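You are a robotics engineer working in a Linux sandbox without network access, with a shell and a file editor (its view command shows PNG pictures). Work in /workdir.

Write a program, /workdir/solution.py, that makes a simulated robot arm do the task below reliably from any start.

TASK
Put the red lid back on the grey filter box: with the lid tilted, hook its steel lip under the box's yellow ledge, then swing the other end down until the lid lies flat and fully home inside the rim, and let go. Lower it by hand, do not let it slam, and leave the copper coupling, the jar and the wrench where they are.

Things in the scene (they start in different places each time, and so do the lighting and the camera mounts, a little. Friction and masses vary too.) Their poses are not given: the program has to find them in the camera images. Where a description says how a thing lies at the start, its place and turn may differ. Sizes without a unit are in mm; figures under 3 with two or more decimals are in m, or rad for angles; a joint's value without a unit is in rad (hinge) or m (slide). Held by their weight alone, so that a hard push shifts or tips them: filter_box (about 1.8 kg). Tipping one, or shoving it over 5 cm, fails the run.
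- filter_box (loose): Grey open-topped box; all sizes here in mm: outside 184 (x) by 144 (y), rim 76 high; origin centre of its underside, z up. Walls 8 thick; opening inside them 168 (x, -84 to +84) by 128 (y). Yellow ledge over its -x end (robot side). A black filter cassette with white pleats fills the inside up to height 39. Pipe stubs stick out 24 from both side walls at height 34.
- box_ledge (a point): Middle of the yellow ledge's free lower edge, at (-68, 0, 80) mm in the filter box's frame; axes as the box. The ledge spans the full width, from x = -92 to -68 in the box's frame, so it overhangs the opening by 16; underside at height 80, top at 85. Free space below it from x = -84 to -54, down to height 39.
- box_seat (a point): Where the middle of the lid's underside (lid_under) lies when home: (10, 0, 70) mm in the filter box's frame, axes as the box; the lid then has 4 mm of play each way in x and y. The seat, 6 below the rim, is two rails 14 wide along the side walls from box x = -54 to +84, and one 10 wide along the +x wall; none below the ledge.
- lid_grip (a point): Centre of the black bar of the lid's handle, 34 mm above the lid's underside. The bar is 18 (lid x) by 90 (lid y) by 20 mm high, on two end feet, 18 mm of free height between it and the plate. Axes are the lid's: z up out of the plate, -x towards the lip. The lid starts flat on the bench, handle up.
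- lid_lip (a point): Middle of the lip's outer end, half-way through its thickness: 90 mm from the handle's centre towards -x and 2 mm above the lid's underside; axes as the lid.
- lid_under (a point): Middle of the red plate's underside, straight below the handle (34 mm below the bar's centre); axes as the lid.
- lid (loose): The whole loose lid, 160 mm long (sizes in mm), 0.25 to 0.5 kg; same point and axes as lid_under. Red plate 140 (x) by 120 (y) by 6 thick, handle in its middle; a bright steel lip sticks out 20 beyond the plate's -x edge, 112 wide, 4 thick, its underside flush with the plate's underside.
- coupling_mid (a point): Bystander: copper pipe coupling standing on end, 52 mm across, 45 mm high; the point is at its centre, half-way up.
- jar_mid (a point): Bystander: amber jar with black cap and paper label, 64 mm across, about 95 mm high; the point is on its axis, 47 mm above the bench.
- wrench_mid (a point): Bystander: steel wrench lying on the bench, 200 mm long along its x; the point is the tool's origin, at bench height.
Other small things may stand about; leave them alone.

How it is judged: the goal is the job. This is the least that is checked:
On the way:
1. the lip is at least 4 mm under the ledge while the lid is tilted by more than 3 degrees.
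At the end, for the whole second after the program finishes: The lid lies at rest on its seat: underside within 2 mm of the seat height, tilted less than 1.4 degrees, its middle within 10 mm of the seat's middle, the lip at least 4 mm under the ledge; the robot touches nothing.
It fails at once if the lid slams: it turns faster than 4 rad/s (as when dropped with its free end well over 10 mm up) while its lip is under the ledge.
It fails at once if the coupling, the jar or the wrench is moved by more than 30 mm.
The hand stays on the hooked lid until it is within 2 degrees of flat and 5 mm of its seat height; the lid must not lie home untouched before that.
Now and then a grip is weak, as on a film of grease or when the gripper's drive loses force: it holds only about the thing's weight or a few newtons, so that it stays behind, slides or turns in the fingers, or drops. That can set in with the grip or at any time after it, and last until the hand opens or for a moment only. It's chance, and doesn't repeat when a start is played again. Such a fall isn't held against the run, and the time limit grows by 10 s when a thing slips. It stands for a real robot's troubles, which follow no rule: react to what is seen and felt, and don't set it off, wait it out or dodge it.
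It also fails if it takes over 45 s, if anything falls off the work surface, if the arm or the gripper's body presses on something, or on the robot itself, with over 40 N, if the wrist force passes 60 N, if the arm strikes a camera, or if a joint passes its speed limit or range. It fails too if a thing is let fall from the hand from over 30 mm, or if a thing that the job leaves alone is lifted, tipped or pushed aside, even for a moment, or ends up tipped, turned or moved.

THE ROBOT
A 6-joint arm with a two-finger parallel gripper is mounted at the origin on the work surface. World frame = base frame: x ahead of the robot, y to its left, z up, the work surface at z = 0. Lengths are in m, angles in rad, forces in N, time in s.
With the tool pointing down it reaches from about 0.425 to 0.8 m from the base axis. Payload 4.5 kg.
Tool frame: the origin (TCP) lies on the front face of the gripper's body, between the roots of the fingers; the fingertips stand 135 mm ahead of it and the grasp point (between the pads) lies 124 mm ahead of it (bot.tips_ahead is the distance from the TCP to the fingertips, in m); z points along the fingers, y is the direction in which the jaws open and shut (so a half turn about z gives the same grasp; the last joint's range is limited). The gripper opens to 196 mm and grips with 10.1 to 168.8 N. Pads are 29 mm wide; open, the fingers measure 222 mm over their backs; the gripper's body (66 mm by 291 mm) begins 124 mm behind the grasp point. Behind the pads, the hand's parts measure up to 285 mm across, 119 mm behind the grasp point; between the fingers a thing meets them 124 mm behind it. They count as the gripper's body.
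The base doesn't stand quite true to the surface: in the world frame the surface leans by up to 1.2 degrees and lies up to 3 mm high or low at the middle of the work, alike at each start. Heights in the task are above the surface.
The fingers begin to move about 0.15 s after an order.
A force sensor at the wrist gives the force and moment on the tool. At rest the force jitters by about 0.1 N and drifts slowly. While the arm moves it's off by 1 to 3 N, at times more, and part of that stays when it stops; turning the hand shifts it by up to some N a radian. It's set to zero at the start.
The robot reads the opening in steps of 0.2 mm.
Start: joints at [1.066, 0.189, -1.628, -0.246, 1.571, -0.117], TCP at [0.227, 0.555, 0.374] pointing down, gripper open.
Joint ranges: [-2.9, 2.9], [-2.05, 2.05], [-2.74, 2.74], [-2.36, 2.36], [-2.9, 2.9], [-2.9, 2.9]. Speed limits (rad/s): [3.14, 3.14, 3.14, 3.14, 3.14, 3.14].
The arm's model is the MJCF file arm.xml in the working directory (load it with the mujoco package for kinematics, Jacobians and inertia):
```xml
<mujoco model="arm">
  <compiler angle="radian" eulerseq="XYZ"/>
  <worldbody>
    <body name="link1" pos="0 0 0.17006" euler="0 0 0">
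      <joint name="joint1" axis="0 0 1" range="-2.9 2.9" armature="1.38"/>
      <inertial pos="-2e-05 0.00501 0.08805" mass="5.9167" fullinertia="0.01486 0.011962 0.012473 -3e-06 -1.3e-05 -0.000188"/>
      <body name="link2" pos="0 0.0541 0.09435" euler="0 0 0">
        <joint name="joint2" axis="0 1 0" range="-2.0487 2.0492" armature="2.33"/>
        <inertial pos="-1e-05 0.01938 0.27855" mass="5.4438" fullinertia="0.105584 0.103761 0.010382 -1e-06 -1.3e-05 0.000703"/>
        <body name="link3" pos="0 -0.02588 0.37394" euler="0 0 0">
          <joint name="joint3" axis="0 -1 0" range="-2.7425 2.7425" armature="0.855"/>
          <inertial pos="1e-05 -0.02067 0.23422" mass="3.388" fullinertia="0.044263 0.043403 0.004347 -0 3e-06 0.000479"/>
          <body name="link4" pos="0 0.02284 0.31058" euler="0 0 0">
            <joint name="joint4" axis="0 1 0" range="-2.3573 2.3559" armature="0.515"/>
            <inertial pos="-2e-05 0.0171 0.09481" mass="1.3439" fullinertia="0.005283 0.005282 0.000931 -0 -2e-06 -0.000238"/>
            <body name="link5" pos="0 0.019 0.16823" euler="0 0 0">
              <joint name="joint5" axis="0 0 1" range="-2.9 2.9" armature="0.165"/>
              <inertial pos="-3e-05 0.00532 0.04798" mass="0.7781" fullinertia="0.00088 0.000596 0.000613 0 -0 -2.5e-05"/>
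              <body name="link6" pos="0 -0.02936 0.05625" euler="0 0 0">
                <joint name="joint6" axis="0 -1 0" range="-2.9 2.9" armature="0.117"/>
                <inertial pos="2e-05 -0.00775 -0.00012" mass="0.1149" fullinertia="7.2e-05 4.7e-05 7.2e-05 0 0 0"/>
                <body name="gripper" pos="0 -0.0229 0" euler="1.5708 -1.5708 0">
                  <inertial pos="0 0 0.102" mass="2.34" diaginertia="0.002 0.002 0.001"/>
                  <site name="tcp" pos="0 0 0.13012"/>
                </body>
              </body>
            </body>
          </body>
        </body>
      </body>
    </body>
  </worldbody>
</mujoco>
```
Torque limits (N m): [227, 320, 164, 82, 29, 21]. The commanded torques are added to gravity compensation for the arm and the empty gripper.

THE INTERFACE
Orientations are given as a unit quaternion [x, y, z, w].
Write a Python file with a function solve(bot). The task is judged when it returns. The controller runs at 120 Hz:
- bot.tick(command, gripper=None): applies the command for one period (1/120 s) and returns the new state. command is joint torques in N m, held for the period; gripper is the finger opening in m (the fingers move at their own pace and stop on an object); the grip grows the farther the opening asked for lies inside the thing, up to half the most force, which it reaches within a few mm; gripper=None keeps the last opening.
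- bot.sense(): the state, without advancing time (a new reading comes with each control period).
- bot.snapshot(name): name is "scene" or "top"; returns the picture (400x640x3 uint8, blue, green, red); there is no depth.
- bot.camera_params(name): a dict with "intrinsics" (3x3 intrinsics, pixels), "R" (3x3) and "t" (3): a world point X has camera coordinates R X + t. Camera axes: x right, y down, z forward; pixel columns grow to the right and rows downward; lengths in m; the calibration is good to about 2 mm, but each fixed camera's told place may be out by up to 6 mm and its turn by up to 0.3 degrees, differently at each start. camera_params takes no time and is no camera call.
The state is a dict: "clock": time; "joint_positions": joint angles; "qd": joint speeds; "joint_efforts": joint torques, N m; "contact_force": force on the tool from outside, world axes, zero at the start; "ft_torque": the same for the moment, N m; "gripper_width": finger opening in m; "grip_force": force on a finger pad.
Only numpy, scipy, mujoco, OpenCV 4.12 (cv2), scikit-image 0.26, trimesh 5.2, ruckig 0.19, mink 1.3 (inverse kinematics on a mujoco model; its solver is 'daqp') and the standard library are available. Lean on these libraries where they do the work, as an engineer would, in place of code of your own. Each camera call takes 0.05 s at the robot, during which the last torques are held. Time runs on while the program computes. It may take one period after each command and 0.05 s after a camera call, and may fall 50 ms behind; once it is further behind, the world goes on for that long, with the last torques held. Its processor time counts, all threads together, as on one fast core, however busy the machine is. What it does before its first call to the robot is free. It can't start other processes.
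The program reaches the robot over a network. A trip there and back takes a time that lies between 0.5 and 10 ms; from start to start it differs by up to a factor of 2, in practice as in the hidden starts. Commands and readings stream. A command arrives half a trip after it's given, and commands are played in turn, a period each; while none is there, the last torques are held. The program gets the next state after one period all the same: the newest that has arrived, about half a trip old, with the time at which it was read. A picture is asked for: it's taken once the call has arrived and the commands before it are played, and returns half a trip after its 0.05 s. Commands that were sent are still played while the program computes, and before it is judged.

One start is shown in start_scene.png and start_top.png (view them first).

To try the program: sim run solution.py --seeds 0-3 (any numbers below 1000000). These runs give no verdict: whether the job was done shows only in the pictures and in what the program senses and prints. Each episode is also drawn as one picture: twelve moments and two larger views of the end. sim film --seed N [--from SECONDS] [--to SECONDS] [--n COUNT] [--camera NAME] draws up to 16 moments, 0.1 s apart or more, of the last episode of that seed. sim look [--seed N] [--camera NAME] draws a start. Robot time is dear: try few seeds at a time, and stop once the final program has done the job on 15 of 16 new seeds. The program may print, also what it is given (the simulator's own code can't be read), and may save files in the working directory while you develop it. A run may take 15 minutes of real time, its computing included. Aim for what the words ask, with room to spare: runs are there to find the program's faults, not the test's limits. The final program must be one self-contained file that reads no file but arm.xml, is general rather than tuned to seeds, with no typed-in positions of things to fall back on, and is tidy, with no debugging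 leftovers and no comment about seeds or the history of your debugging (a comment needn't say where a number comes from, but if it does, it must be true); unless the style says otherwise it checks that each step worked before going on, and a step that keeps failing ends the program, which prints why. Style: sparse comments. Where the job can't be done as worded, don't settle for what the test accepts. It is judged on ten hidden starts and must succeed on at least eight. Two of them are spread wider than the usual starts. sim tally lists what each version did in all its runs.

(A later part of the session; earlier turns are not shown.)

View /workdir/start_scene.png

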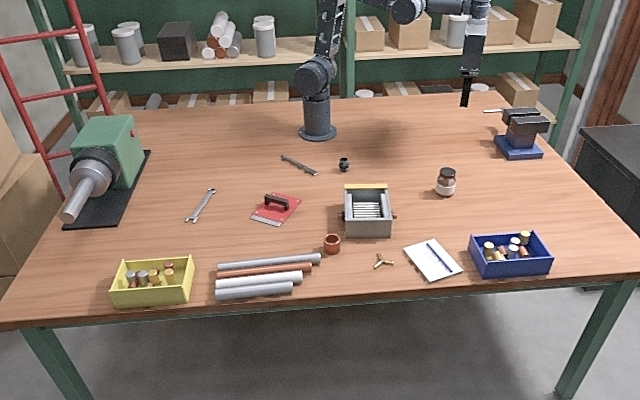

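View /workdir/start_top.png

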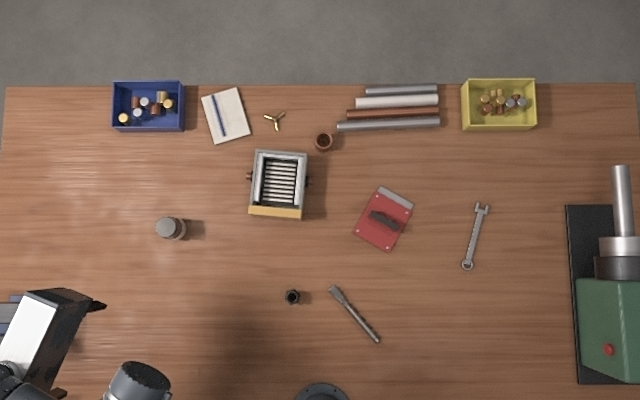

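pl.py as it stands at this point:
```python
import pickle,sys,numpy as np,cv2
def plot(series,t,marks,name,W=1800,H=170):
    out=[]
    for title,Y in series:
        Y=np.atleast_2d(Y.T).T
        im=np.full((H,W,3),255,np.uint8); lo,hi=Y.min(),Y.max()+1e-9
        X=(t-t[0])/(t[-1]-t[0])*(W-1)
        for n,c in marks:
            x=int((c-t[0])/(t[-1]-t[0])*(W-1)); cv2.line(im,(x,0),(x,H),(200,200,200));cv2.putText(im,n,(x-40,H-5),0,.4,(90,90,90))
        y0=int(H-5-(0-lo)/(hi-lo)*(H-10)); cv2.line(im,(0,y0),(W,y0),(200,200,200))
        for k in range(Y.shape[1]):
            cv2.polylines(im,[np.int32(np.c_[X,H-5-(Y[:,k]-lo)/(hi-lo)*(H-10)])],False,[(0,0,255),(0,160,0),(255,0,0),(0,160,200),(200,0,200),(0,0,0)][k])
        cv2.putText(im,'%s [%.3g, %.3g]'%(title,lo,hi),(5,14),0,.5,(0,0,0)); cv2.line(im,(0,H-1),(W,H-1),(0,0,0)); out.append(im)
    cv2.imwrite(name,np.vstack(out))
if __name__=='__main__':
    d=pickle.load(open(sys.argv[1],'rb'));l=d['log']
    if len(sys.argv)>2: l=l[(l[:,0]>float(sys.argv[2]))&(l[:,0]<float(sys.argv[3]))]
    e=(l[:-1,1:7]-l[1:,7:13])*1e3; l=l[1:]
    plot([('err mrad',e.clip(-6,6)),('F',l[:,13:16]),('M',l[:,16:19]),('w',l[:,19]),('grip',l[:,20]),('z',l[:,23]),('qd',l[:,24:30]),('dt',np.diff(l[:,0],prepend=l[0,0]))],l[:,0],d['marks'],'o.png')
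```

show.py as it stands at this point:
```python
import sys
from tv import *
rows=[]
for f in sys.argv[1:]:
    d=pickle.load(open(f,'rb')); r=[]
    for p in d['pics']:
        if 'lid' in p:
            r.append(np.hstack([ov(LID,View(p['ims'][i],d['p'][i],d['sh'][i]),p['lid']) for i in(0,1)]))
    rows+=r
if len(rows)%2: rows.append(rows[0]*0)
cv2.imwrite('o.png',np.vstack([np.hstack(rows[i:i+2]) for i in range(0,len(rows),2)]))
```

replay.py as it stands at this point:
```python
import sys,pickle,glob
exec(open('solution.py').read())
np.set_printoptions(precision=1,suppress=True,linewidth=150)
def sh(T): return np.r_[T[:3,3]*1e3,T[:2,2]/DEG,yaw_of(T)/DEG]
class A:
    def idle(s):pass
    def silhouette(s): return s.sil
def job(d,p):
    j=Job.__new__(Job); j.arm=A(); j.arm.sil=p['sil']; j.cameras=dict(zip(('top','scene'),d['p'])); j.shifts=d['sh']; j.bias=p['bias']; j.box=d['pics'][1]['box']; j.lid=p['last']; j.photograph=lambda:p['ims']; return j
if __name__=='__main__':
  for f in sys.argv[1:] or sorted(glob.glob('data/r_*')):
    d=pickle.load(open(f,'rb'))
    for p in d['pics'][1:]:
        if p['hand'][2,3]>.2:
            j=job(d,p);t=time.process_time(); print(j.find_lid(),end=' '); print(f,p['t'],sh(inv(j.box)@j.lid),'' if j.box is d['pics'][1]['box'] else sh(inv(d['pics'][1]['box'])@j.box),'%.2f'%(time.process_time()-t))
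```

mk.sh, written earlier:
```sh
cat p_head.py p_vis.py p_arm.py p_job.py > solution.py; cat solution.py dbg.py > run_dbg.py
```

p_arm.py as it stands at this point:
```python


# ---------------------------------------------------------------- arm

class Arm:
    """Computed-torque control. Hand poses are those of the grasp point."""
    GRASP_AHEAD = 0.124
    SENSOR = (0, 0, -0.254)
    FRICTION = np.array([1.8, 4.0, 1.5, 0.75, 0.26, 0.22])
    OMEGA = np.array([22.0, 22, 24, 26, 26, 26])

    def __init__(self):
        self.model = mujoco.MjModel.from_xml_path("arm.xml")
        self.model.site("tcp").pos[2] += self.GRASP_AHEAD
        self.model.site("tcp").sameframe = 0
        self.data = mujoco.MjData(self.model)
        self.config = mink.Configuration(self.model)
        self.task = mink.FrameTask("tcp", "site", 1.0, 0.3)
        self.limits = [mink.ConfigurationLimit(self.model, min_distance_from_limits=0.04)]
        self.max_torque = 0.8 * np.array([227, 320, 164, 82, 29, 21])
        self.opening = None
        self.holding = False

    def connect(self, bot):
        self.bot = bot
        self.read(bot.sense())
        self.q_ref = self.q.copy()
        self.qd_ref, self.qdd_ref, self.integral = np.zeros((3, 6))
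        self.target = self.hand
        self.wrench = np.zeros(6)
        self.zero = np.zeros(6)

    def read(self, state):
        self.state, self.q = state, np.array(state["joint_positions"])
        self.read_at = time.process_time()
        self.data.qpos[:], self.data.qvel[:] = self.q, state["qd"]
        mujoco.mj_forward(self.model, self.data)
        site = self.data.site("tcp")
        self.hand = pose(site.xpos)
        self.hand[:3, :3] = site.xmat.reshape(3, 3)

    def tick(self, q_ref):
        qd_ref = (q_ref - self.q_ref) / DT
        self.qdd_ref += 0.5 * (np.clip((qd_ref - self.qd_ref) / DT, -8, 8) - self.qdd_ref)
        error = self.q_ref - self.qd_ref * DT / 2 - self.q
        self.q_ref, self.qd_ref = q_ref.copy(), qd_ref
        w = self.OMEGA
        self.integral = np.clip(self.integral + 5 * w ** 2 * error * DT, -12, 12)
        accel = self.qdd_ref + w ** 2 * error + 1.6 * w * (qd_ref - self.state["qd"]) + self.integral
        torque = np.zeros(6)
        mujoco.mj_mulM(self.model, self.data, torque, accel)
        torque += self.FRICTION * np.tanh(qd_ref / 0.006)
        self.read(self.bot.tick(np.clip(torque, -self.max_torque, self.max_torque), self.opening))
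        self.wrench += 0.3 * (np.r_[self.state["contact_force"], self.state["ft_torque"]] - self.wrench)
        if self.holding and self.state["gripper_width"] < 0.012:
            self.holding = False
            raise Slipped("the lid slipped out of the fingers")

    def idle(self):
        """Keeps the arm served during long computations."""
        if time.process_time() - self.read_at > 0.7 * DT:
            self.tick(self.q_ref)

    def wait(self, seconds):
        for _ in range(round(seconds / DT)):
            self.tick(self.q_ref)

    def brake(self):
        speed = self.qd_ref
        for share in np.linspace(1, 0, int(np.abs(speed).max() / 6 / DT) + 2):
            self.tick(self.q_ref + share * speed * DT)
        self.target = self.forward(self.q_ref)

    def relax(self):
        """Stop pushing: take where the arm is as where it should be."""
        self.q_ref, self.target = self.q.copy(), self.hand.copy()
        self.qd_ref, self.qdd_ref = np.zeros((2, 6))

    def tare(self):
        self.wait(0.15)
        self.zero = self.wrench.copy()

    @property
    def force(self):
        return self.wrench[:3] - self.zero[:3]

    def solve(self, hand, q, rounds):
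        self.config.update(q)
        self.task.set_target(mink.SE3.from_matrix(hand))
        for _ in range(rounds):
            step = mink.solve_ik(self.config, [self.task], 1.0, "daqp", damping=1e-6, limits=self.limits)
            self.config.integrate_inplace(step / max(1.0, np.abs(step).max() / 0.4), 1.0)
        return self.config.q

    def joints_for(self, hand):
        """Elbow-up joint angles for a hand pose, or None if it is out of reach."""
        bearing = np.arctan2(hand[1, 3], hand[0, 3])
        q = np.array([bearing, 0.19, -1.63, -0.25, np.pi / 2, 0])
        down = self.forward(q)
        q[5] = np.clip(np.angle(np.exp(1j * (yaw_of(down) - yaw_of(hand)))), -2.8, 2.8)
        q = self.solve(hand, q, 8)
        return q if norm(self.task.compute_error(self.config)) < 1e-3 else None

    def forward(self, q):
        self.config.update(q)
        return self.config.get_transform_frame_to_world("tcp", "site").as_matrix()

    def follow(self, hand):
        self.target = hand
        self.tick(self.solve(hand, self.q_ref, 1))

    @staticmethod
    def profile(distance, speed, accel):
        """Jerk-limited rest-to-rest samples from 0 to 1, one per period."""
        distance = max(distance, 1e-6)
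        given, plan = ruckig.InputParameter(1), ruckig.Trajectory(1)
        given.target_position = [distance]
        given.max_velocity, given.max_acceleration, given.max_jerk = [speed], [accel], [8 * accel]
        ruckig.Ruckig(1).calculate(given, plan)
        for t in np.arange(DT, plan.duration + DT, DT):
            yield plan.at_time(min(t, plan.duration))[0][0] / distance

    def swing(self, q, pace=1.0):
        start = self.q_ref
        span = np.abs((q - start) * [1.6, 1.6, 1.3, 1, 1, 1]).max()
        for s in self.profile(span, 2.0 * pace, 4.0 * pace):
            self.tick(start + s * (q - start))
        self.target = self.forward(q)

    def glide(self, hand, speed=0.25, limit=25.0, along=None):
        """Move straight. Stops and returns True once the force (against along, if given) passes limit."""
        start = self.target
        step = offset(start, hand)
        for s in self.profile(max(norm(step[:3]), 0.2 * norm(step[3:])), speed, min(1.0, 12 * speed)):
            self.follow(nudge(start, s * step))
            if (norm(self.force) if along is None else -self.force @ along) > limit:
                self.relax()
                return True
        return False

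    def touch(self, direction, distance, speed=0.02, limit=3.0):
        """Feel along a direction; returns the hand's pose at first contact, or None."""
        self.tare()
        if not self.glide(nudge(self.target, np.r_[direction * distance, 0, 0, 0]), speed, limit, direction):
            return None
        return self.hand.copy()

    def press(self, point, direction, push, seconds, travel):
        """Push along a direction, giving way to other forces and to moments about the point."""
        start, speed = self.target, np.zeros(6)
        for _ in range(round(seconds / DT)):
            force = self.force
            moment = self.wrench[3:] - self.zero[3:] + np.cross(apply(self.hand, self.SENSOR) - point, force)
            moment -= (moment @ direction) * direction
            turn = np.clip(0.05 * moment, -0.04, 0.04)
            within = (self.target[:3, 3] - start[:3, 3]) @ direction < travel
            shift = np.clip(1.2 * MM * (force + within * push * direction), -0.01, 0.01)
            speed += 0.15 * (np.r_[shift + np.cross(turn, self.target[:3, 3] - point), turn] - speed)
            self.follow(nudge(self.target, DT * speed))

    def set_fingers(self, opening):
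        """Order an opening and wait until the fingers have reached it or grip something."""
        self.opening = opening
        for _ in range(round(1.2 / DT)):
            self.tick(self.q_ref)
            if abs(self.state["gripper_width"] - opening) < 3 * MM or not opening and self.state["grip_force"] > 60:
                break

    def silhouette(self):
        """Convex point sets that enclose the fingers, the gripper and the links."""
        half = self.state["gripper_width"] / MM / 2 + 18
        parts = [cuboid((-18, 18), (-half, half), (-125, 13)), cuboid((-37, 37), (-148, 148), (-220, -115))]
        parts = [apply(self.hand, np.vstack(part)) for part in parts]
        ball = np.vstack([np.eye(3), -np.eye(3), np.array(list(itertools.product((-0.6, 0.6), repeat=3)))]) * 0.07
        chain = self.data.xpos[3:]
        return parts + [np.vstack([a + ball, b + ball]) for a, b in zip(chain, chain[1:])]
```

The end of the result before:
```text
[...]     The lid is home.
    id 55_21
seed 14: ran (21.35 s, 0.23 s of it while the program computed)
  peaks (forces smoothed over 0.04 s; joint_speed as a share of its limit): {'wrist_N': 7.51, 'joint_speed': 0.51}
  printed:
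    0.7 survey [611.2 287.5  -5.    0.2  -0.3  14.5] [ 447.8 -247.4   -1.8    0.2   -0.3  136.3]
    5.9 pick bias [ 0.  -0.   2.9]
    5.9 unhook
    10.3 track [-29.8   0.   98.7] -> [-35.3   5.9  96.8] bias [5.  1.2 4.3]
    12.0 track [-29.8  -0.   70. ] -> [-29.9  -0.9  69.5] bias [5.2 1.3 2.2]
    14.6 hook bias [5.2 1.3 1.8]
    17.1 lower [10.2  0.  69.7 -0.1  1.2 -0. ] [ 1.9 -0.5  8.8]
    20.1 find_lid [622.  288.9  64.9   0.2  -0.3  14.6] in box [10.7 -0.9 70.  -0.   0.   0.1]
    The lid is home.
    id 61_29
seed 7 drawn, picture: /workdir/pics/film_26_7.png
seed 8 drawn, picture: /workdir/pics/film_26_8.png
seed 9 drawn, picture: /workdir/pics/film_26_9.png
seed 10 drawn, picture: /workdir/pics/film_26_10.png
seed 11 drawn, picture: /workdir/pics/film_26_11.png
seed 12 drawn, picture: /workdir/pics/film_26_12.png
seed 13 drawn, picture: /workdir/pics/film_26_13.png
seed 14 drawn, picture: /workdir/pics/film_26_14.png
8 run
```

```bash
cd /workdir; python pl.py data/r_67_10.pkl 8 17; cp o.png o2.png; python show.py data/r_67_10.pkl data/r_51_-10.pkl; sim film --seed 14 --from 11 --to 18.5 --n 12
```

View /workdir/o.png

View /workdir/o2.png

```text
picture: /workdir/pics/part_0_14.png
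```

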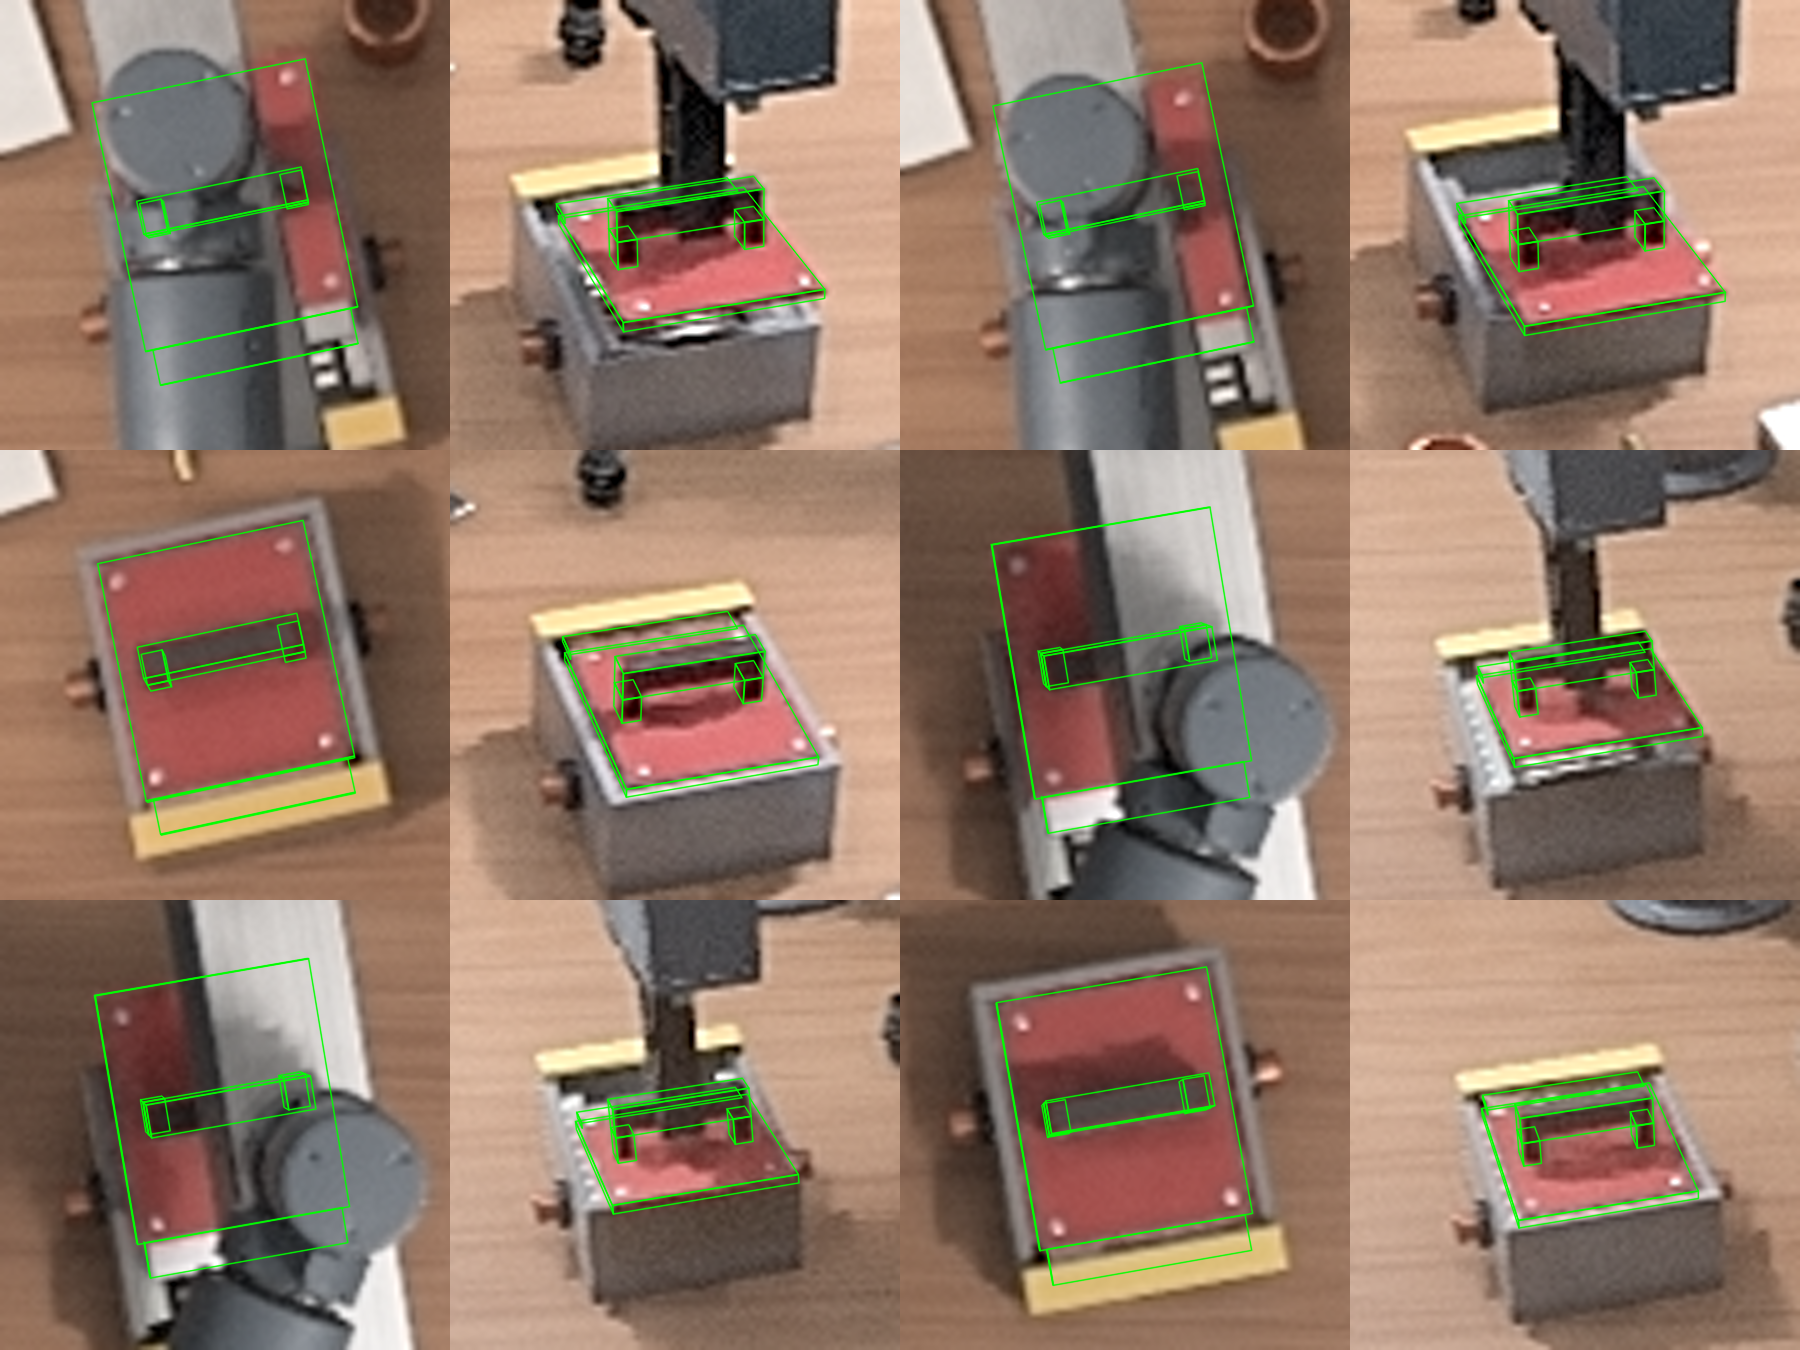

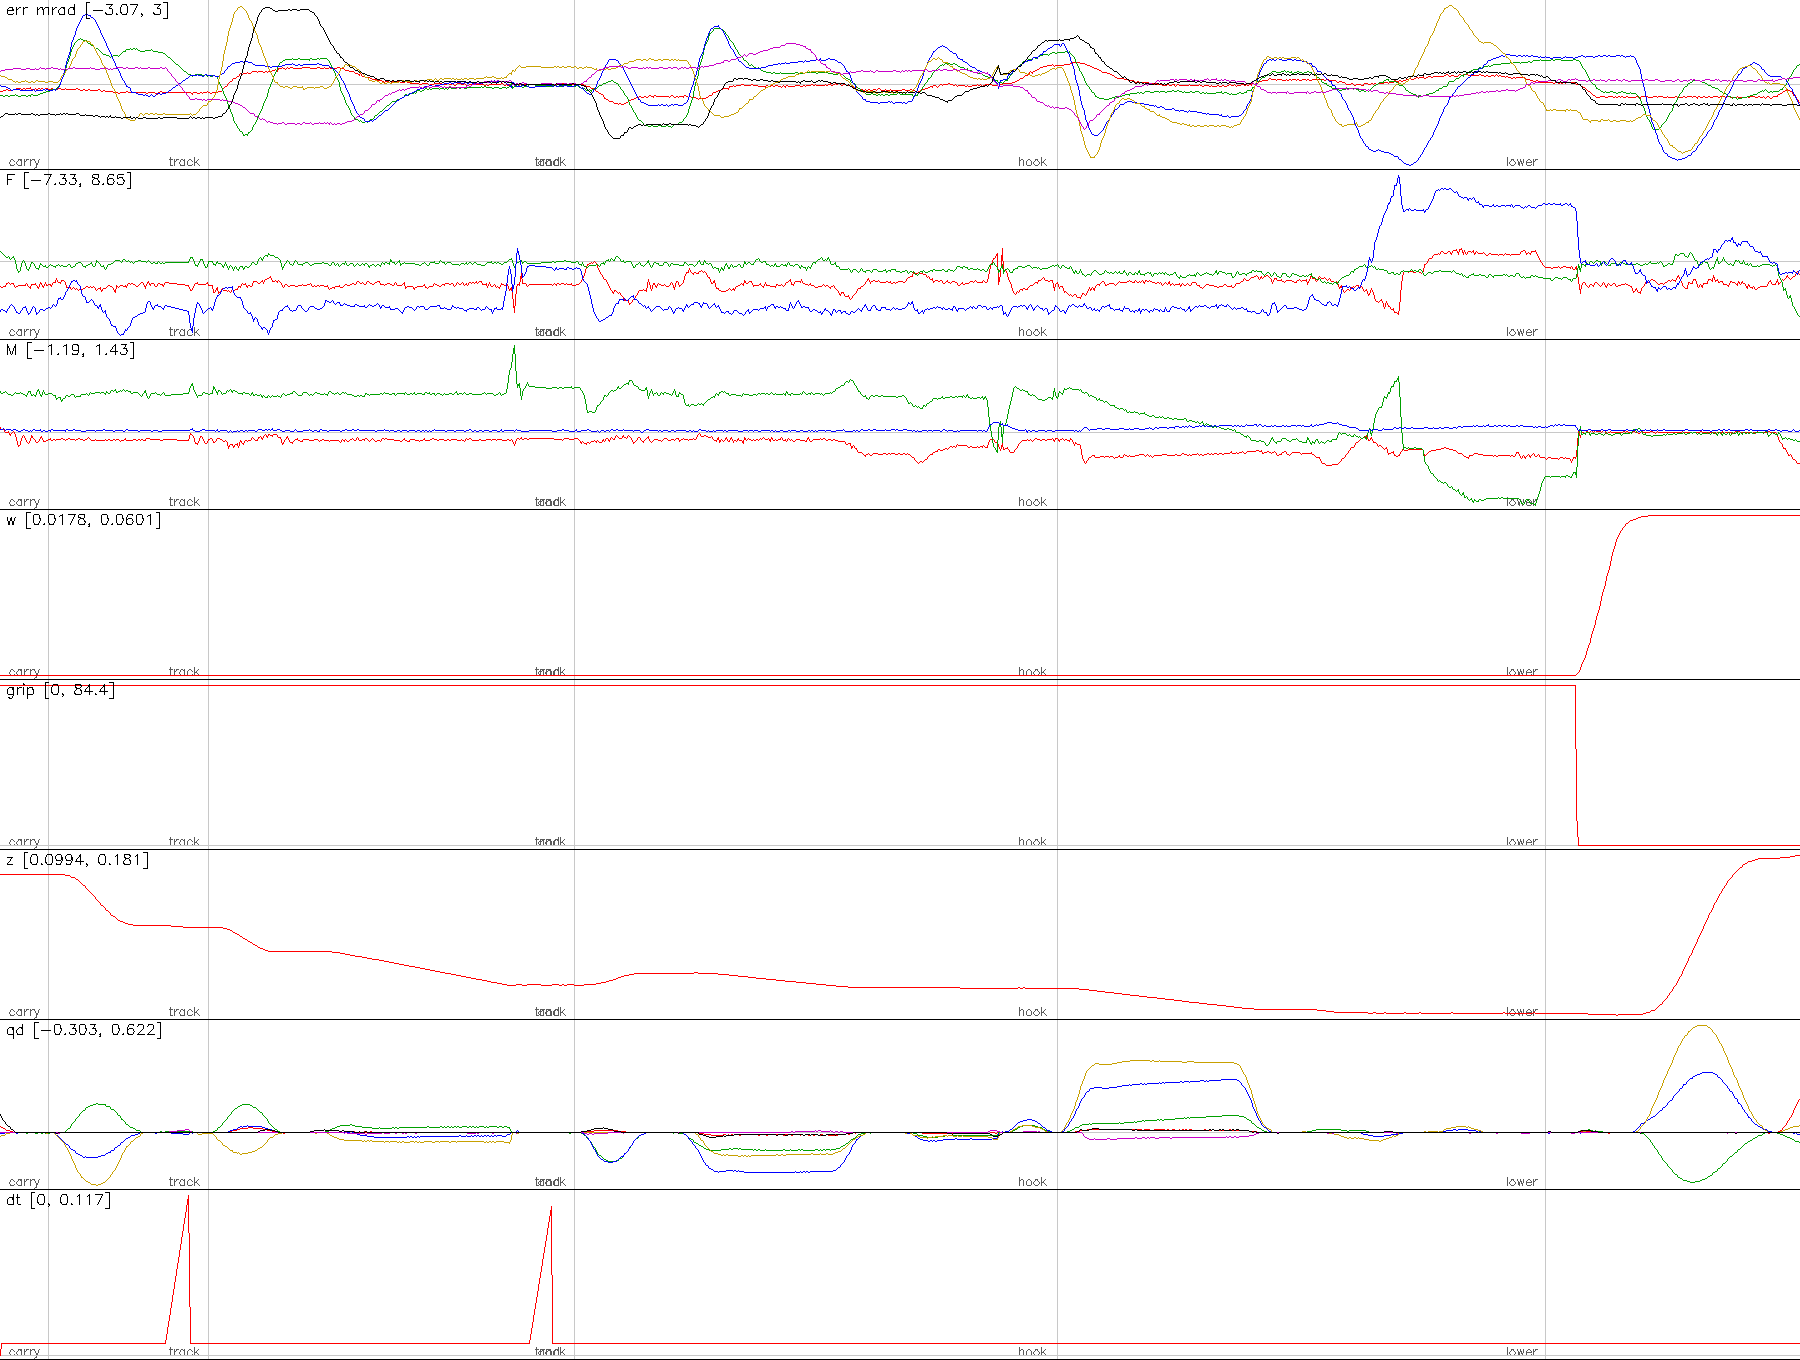

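```bash
cd /workdir; python - <<'E'
s=open('p_arm.py').read()
a=s.index("        ball = np.vstack")
s=s[:a]+'''        ball = np.vstack([np.eye(3), -np.eye(3), list(itertools.product((-0.6, 0.6), repeat=3))])
        chain = np.vstack([self.data.xpos[3], self.data.xipos[3], self.data.xpos[4], self.data.xipos[4:]])
        radii = [0.08, 0.065, 0.06, 0.044, 0.042, 0.042]
        return parts + [np.vstack([a + r * ball, b + r * ball]) for a, b, r in zip(chain, chain[1:], radii)]
'''
s=s.replace("(-37, 37), (-148, 148)","(-35, 35), (-148, 148)")
open('p_arm.py','w').write(s)
E
sh mk.sh; cat > t4.py <<'E'
from replay import *
a=Arm(); ims=[]
for f in sorted(glob.glob('data/r_*')):
    d=pickle.load(open(f,'rb')); p=d['pics'][2]; l=d['log']; k=np.searchsorted(l[:,0],p['t'])
    a.read(dict(joint_positions=l[k,7:13],qd=np.zeros(6),gripper_width=.018)); j=job(d,p); j.arm.sil=a.silhouette(); v=j.views(p['ims'])[0]
    c=v.project(p['lid'][:3,3]).astype(int)-[75,55]
    im=cv2.resize(v.image[c[1]:c[1]+150,c[0]:c[0]+150].astype(np.uint8),None,fx=3,fy=3,interpolation=cv2.INTER_CUBIC)
    m=cv2.resize(v.clear[c[1]:c[1]+150,c[0]:c[0]+150].astype(np.uint8),None,fx=3,fy=3,interpolation=0)
    cv2.drawContours(im,cv2.findContours(1-m,cv2.RETR_LIST,1)[0],-1,(0,255,0)); ims.append(im)
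cv2.imwrite('o.png',np.vstack([np.hstack(ims[:4]),np.hstack(ims[4:8])]))
E
python t4.py
```

View /workdir/o.png

View /workdir/pics/part_0_14.png

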